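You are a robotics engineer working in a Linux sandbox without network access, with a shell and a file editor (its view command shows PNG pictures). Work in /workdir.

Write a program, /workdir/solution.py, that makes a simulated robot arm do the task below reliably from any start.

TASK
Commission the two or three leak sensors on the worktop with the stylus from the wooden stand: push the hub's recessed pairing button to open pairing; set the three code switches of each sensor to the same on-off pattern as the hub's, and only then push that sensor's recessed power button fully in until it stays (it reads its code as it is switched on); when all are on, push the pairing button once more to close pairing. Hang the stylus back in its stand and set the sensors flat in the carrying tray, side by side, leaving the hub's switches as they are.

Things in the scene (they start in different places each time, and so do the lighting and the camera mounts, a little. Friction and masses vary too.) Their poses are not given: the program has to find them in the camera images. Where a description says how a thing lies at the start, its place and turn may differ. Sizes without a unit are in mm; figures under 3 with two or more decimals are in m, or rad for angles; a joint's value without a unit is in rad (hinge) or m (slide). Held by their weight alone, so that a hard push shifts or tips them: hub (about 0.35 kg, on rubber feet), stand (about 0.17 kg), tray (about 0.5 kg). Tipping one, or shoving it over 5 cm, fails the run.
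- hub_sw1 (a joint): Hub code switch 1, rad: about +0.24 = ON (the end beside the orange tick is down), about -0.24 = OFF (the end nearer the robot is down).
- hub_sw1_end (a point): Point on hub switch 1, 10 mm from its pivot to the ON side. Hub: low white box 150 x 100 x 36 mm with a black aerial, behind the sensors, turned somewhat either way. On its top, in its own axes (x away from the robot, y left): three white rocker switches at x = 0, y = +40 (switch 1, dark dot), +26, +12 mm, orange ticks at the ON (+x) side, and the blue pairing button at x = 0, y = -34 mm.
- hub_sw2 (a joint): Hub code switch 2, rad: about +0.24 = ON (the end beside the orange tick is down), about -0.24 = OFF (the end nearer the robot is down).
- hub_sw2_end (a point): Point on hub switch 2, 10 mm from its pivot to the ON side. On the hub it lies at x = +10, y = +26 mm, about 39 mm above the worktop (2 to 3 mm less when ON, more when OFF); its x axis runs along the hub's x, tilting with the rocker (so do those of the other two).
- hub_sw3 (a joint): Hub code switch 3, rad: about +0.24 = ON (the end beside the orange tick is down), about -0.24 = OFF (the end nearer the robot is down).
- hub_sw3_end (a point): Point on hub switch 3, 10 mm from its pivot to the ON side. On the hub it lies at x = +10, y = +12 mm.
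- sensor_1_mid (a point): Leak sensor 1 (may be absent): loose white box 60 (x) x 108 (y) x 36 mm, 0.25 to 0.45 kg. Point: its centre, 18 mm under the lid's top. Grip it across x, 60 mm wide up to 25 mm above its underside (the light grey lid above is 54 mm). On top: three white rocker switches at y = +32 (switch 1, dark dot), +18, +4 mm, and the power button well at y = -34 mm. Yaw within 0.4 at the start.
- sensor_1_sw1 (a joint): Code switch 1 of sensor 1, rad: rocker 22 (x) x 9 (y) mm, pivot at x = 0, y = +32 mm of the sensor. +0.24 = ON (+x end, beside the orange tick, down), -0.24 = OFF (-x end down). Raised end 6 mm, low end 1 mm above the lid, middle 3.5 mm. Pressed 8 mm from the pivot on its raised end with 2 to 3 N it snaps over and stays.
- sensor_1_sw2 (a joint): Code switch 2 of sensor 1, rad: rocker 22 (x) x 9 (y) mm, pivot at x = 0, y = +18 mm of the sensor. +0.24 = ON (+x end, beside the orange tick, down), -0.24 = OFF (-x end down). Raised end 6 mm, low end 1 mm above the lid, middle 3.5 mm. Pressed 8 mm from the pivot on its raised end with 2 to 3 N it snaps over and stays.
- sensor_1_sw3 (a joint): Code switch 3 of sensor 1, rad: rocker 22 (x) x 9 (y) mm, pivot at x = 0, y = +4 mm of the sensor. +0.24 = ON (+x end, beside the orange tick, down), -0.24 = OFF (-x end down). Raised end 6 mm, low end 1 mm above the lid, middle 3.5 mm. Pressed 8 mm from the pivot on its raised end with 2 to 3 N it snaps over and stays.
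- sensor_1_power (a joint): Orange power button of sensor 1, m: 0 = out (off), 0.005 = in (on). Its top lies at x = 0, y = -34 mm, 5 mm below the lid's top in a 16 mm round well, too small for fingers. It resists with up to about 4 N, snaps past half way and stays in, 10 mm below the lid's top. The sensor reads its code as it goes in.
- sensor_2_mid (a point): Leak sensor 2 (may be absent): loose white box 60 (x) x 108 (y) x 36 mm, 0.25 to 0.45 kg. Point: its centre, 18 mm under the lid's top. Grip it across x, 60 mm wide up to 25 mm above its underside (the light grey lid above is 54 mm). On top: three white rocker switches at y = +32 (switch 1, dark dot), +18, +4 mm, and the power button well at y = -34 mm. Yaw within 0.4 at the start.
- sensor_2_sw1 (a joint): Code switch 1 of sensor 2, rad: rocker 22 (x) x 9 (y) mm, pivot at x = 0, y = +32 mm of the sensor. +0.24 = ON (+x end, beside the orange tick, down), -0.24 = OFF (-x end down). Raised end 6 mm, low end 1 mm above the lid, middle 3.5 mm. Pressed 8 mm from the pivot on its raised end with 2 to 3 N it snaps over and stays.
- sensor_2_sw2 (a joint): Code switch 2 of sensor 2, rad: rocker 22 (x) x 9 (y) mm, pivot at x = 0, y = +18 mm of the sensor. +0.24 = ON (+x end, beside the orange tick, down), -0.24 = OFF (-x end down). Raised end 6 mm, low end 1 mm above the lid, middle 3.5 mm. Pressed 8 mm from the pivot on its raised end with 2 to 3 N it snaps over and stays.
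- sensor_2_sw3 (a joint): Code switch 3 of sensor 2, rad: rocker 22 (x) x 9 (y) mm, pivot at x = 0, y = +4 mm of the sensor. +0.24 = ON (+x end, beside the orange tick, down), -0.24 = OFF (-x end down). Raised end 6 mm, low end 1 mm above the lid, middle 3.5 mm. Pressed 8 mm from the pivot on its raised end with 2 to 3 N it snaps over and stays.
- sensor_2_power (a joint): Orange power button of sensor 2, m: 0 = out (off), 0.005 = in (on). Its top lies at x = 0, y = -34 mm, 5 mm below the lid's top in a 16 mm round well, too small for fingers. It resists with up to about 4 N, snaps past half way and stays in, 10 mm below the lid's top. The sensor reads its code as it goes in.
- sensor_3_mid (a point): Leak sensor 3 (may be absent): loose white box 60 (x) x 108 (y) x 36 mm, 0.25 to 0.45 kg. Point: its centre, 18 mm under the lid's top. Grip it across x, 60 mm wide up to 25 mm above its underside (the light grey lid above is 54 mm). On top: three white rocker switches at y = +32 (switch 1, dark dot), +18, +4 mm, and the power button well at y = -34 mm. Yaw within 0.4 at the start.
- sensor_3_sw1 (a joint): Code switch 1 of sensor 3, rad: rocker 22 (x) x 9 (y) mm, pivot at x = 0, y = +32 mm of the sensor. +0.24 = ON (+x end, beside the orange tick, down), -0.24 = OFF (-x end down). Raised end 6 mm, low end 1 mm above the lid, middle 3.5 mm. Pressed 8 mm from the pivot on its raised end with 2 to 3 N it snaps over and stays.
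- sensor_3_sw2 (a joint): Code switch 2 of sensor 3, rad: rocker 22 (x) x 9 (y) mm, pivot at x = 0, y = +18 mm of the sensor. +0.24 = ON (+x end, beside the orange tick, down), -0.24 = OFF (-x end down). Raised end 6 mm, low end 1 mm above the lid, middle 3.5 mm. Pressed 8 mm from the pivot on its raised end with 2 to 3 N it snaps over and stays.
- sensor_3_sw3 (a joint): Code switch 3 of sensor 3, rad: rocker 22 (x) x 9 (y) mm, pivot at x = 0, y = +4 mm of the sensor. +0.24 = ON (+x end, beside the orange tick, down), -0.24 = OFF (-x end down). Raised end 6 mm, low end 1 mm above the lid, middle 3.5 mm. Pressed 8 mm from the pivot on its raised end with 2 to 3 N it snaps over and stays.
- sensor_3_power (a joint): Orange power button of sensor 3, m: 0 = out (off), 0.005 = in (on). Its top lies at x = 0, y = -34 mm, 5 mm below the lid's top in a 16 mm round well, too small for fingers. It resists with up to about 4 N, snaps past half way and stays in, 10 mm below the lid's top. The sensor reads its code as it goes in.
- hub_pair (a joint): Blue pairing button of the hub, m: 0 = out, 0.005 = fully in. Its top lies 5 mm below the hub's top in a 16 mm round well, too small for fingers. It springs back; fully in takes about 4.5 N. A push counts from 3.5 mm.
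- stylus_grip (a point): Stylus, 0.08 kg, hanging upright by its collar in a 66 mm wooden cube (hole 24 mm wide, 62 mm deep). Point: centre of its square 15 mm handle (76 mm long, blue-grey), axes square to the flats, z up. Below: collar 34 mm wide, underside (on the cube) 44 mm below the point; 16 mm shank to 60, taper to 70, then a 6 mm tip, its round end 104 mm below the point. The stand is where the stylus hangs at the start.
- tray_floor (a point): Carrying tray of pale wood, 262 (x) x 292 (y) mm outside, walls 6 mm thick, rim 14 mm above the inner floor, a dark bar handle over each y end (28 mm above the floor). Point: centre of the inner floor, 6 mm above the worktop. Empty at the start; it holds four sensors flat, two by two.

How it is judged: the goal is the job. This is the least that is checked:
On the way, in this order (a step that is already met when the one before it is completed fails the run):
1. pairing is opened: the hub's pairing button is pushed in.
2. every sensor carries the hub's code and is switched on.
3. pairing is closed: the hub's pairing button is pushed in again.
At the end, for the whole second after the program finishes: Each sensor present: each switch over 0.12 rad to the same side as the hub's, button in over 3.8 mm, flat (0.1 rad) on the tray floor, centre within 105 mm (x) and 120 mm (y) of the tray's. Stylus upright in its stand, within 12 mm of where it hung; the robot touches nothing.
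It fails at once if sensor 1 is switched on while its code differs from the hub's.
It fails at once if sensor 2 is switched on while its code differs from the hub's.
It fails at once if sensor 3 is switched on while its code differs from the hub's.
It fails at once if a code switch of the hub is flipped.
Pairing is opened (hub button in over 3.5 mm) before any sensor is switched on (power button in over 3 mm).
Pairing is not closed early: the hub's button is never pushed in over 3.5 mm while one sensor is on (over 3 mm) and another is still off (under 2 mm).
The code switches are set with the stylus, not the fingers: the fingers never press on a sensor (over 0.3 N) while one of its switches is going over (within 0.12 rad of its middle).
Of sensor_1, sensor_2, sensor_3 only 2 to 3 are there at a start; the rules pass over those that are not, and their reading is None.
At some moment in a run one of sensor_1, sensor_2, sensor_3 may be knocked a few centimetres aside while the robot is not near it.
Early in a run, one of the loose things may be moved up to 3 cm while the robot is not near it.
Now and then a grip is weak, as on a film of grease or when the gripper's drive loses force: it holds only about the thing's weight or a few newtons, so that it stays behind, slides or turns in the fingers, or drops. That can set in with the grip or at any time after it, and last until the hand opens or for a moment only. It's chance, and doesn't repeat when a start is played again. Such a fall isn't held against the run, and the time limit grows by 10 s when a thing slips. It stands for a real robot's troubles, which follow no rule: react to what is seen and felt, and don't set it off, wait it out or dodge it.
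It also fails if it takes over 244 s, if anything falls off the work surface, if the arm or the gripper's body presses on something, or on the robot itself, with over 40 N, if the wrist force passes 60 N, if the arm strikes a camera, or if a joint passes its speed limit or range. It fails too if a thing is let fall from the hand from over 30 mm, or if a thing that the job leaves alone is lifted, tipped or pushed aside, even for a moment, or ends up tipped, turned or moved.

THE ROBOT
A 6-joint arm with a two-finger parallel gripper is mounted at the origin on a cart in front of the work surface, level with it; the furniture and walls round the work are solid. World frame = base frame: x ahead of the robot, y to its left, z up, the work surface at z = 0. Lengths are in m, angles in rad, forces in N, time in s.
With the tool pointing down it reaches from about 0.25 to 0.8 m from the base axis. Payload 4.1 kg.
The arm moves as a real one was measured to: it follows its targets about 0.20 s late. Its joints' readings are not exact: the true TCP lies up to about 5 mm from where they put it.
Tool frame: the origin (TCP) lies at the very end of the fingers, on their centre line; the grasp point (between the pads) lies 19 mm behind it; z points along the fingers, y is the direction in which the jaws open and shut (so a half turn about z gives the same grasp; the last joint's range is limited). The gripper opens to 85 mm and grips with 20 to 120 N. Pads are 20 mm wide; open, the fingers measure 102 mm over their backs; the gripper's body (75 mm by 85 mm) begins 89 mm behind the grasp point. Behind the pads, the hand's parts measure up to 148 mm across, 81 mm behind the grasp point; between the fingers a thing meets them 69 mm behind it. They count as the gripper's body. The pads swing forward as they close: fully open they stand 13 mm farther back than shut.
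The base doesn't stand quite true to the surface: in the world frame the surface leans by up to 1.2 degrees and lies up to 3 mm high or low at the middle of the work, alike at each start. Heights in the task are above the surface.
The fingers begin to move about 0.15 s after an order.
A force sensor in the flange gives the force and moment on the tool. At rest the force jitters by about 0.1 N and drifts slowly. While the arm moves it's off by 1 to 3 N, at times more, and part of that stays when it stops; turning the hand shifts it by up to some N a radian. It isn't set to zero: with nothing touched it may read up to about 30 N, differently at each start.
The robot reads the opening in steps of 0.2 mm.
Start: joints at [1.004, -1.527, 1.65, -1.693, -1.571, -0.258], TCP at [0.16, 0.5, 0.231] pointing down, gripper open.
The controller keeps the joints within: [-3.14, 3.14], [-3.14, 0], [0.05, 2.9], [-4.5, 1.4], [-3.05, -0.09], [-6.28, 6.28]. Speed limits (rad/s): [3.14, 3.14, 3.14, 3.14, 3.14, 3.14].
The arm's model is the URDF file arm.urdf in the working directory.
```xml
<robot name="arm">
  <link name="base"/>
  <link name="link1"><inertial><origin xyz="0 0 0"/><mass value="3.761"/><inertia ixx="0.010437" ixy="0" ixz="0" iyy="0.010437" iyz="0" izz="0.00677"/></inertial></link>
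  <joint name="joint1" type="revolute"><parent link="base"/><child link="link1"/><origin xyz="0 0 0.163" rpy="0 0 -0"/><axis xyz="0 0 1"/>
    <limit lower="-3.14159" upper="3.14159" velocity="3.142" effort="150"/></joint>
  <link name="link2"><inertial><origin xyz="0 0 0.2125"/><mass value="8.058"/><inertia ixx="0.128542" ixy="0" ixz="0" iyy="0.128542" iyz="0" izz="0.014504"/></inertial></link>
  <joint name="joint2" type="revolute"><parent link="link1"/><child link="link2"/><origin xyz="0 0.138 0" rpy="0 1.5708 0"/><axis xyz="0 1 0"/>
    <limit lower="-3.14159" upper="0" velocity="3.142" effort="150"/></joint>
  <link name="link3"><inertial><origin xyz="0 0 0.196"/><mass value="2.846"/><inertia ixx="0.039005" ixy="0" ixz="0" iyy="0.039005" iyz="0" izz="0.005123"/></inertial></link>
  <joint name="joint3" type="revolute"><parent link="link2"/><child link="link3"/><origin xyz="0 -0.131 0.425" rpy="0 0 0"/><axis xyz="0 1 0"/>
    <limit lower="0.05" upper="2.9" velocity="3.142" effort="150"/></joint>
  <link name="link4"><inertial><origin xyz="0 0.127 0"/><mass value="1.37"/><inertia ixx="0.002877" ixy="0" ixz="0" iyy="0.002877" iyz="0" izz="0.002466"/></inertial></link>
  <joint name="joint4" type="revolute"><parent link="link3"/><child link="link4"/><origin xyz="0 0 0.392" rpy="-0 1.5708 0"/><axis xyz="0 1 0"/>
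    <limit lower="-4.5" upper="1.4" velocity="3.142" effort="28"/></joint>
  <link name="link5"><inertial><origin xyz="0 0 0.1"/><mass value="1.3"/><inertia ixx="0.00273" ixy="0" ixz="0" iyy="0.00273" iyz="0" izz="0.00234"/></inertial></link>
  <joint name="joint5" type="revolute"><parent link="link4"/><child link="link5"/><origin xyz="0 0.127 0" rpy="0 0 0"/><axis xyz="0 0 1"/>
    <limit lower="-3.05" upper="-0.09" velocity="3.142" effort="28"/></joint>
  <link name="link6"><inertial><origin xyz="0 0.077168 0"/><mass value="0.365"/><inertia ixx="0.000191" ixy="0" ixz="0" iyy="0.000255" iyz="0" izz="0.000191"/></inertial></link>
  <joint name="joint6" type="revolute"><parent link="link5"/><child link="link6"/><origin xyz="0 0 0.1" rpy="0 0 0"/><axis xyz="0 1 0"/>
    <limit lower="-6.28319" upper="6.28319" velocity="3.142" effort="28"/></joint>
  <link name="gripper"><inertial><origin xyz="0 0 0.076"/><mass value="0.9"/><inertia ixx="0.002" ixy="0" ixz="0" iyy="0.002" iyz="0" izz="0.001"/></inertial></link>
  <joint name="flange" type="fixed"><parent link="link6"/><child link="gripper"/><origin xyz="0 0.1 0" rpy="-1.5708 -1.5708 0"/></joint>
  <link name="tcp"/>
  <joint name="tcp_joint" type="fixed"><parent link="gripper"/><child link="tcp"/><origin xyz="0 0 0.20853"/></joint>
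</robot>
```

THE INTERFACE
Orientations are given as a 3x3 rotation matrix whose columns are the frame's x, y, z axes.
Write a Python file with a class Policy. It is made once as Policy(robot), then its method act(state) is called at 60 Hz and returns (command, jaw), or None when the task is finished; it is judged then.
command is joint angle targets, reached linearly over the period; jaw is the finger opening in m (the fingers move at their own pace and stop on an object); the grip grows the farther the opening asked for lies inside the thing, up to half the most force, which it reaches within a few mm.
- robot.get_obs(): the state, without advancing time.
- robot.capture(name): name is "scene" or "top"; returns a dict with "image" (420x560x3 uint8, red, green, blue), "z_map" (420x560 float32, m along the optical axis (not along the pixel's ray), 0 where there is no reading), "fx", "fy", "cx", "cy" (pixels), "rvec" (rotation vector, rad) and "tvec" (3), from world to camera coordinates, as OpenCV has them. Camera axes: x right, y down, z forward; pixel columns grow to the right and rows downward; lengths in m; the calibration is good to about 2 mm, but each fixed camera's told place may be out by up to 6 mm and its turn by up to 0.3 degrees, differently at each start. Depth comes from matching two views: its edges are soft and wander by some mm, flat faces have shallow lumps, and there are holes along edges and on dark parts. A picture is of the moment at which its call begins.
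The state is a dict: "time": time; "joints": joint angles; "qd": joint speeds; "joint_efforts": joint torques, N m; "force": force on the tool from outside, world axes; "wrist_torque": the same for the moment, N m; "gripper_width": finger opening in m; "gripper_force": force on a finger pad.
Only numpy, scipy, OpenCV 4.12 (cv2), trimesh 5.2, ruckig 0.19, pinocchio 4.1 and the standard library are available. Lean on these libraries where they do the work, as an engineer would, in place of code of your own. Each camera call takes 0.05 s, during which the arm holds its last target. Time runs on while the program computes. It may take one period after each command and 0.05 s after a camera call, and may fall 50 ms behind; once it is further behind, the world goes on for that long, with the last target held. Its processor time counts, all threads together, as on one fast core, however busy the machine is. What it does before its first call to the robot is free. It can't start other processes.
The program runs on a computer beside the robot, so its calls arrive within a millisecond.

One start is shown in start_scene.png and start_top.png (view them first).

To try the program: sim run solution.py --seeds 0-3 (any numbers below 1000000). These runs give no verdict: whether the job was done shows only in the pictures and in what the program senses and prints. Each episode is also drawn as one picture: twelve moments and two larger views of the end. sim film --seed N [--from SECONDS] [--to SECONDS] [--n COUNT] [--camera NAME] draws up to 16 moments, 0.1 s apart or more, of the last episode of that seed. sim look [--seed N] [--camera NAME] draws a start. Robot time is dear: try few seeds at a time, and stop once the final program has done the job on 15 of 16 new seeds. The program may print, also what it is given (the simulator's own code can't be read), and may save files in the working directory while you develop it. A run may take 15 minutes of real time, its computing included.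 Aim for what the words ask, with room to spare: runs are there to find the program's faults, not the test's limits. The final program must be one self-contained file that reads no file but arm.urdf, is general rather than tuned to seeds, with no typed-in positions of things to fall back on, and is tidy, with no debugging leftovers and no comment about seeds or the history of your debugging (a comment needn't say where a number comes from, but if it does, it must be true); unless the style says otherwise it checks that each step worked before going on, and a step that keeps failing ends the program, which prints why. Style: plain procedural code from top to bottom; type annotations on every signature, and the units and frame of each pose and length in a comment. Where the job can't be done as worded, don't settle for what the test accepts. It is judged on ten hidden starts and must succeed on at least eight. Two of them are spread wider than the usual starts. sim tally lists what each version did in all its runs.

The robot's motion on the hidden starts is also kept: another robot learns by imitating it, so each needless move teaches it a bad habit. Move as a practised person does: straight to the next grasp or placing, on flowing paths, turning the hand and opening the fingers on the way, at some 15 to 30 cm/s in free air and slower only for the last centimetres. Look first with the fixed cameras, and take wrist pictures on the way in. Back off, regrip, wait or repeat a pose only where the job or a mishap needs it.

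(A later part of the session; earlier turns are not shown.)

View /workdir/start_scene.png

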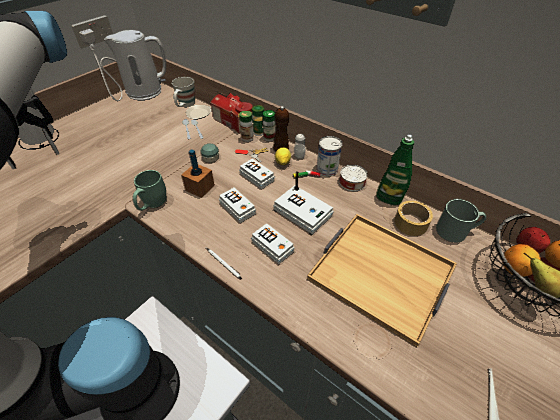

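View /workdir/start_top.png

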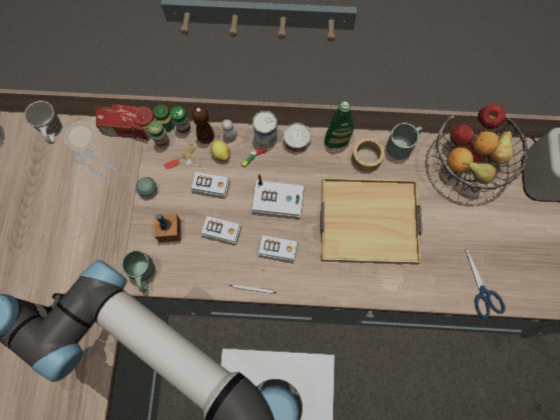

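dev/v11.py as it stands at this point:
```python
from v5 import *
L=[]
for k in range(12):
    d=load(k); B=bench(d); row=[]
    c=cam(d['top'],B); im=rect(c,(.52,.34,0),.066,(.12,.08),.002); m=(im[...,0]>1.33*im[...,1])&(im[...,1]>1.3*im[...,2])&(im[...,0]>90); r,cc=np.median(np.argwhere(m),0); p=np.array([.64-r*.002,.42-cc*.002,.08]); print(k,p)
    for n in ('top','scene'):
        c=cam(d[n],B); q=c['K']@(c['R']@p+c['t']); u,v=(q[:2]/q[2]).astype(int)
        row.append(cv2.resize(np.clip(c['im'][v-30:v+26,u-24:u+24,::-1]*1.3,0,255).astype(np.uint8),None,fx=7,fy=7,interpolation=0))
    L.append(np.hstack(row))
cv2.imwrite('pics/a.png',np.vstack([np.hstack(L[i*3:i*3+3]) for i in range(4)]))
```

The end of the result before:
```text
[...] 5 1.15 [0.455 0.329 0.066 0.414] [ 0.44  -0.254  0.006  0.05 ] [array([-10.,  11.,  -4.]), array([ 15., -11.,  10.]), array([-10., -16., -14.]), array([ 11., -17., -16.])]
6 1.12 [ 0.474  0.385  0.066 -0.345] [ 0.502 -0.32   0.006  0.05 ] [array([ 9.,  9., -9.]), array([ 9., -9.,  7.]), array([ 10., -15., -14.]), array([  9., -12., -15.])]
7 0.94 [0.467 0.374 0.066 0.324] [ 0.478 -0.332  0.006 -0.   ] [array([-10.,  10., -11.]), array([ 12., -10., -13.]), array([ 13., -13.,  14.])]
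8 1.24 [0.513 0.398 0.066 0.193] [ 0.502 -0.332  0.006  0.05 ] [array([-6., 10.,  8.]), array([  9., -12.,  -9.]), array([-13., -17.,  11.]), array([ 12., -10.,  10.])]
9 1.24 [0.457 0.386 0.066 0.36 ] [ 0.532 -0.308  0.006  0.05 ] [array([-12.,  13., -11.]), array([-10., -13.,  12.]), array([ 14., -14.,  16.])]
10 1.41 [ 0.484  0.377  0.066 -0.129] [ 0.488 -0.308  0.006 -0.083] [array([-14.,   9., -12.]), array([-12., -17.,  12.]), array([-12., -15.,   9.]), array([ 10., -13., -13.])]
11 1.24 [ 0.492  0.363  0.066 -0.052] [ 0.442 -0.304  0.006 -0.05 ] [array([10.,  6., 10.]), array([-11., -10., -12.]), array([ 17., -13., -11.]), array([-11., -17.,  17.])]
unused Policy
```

```bash
cd /workdir && sim run solution.py --seeds 100-103 2>&1 | cut -c1-220
```

```text
seed 100: ran (54.83 s, 1.14 s of it while the program computed)
  peaks (forces smoothed over 0.04 s; joint_speed as a share of its limit): {'wrist_N': 24.4, 'joint_speed': 0.22}
  printed:
    done
seed 101: ran (58.84 s, 1.11 s of it while the program computed)
  peaks (forces smoothed over 0.04 s; joint_speed as a share of its limit): {'wrist_N': 27.76, 'joint_speed': 0.26}
  printed:
    done
seed 102: ran (44.88 s, 0.88 s of it while the program computed)
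  peaks (forces smoothed over 0.04 s; joint_speed as a share of its limit): {'wrist_N': 20.94, 'joint_speed': 0.29}
  printed:
    done
seed 103: ran (53.9 s, 0.97 s of it while the program computed)
  peaks (forces smoothed over 0.04 s; joint_speed as a share of its limit): {'wrist_N': 18.97, 'joint_speed': 0.26}
  printed:
    done
seed 100 drawn, picture: /workdir/pics/film_34_100.png
seed 101 drawn, picture: /workdir/pics/film_34_101.png
seed 102 drawn, picture: /workdir/pics/film_34_102.png
seed 103 drawn, picture: /workdir/pics/film_34_103.png
4 run
```

View /workdir/pics/film_34_100.png

```bash
cd /workdir && sim film --seed 100 --from 30 --to 45 --n 4 --camera top; sim film --help 2>&1 | head -20; sim tally | tail -3; python -c "
import cv2,glob
for f in sorted(glob.glob('pics/part_*100.png')): print(f,cv2.imread(f).shape)"
```

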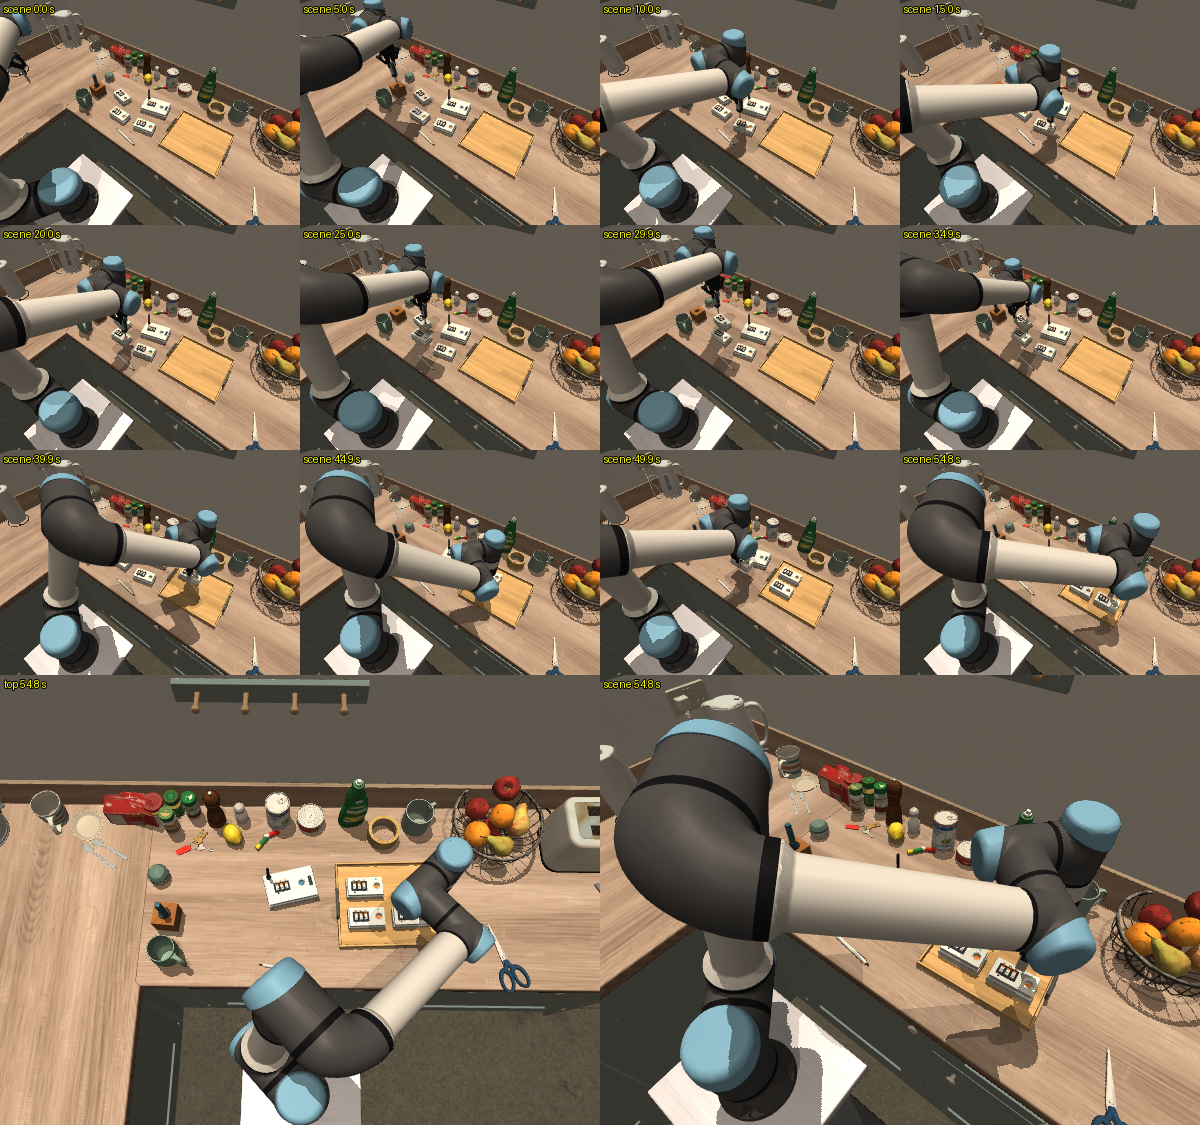

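```text
picture: /workdir/pics/part_5_100.png
usage: sim film [-h] [--seed SEED] [--from START] [--to STOP] [--n N]
                [--camera CAMERA]

options:
  -h, --help       show this help message and exit
  --seed SEED
  --from START
  --to STOP
  --n N
  --camera CAMERA
version 7, dev/run.py: 2 runs, on seeds 1,7; peak wrist force 50 N, highest fall 11 mm, largest shift of a thing to be left alone 403 mm
version 8, dev/run.py: 2 runs, on seeds 7,12; peak wrist force 24 N, highest fall 13 mm, largest shift of a thing to be left alone 272 mm
version 9, solution.py as it stands: 4 runs, on seeds 100-103; peak wrist force 28 N, highest fall 0 mm, largest shift of a thing to be left alone 2 mm
pics/part_5_100.png (900, 1200, 3)
```

```bash
cd /workdir && cat > dev/zoom.py <<'E'
# crops of the end pictures of some seeds
import sys,glob,cv2,numpy as np,os
rows=[]
for s in sys.argv[1:]:
    f=max(glob.glob(f'pics/film_*_{s}.png'),key=os.path.getmtime); im=cv2.imread(f)
    top=cv2.resize(im[835:975,130:480],None,fx=3.5,fy=3.5,interpolation=cv2.INTER_CUBIC)
    sc=cv2.resize(im[900:1040,900:1080],None,fx=3.5,fy=3.5,interpolation=cv2.INTER_CUBIC)
    r=np.hstack([top,sc]); cv2.putText(r,s,(5,25),0,.9,(0,0,255),2); rows.append(r)
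cv2.imwrite('pics/a.png',np.vstack(rows))
E
python dev/zoom.py 100 101 102 103
```

View /workdir/pics/a.png

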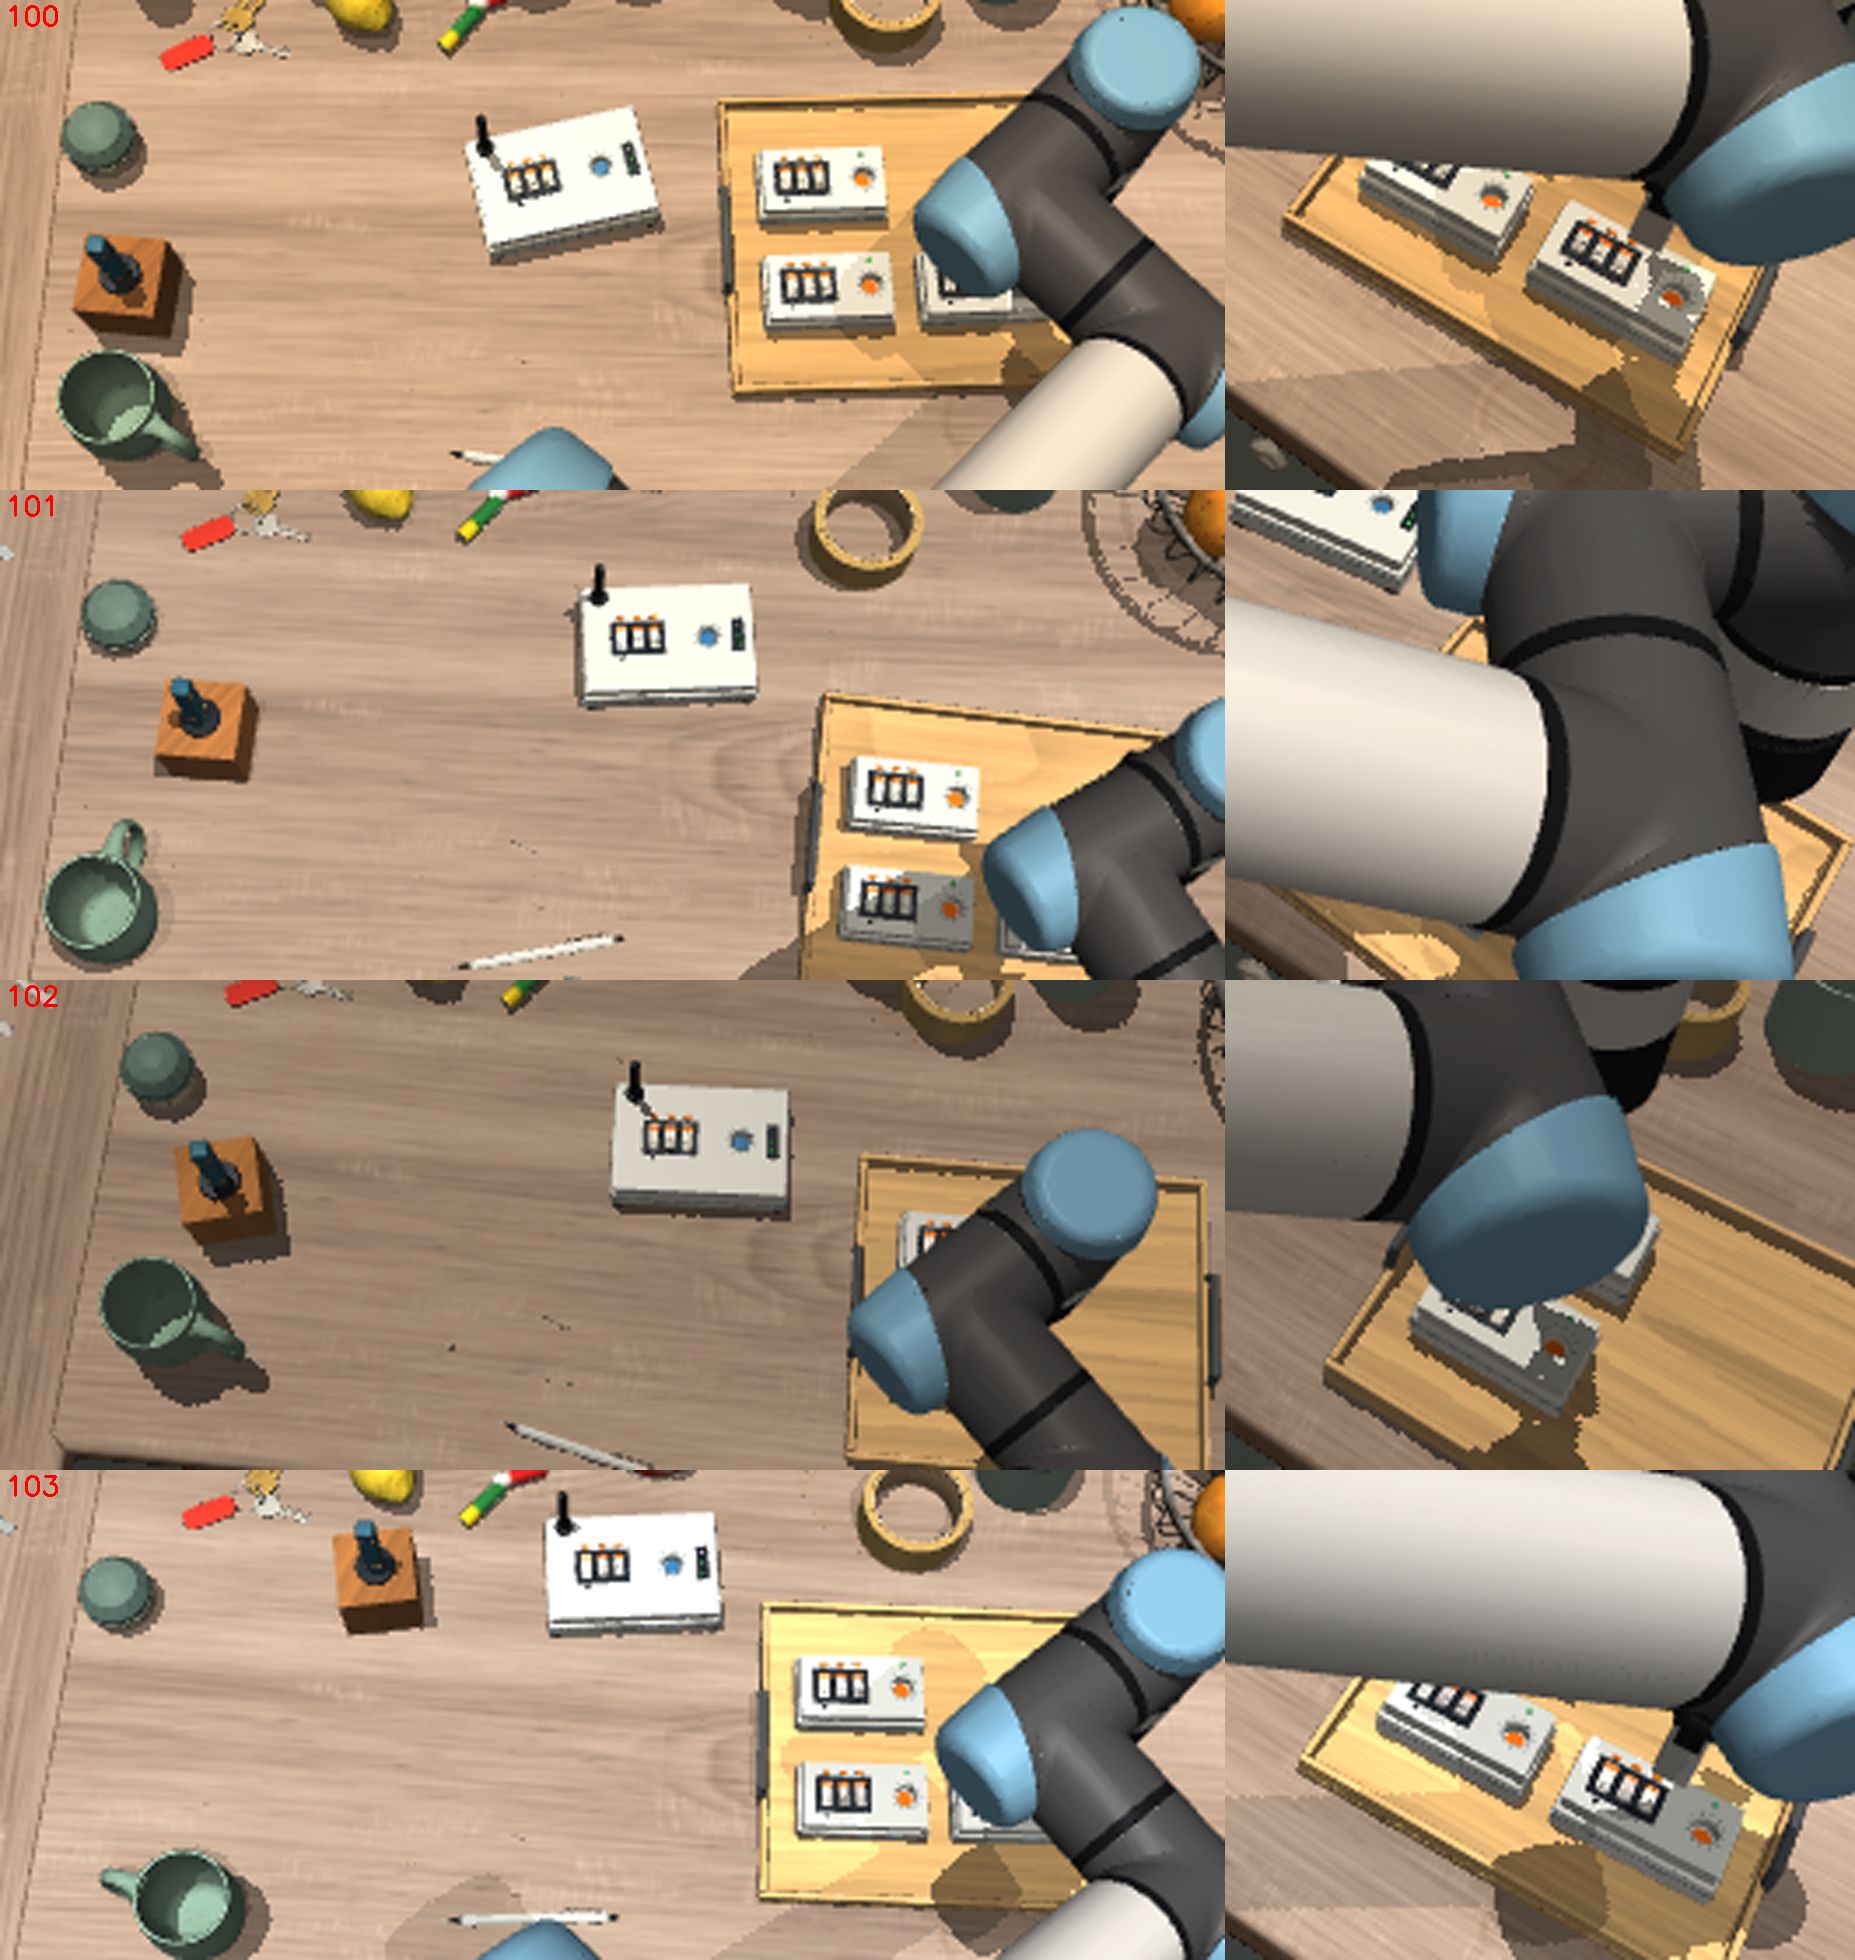

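```bash
cd /workdir && for s in 103 200 201 202 203 204 205 206 207 208 209 210 211 212 213 214 215 216; do sim look --seed $s --camera top; done 2>&1 | tail -20
```

```text
picture: /workdir/pics/look_3.png
picture: /workdir/pics/look_4.png
picture: /workdir/pics/look_5.png
picture: /workdir/pics/look_6.png
picture: /workdir/pics/look_7.png
picture: /workdir/pics/look_8.png
picture: /workdir/pics/look_9.png
picture: /workdir/pics/look_10.png
picture: /workdir/pics/look_11.png
picture: /workdir/pics/look_12.png
picture: /workdir/pics/look_13.png
picture: /workdir/pics/look_14.png
picture: /workdir/pics/look_15.png
picture: /workdir/pics/look_16.png
picture: /workdir/pics/look_17.png
picture: /workdir/pics/look_18.png
picture: /workdir/pics/look_19.png
picture: /workdir/pics/look_20.png
```

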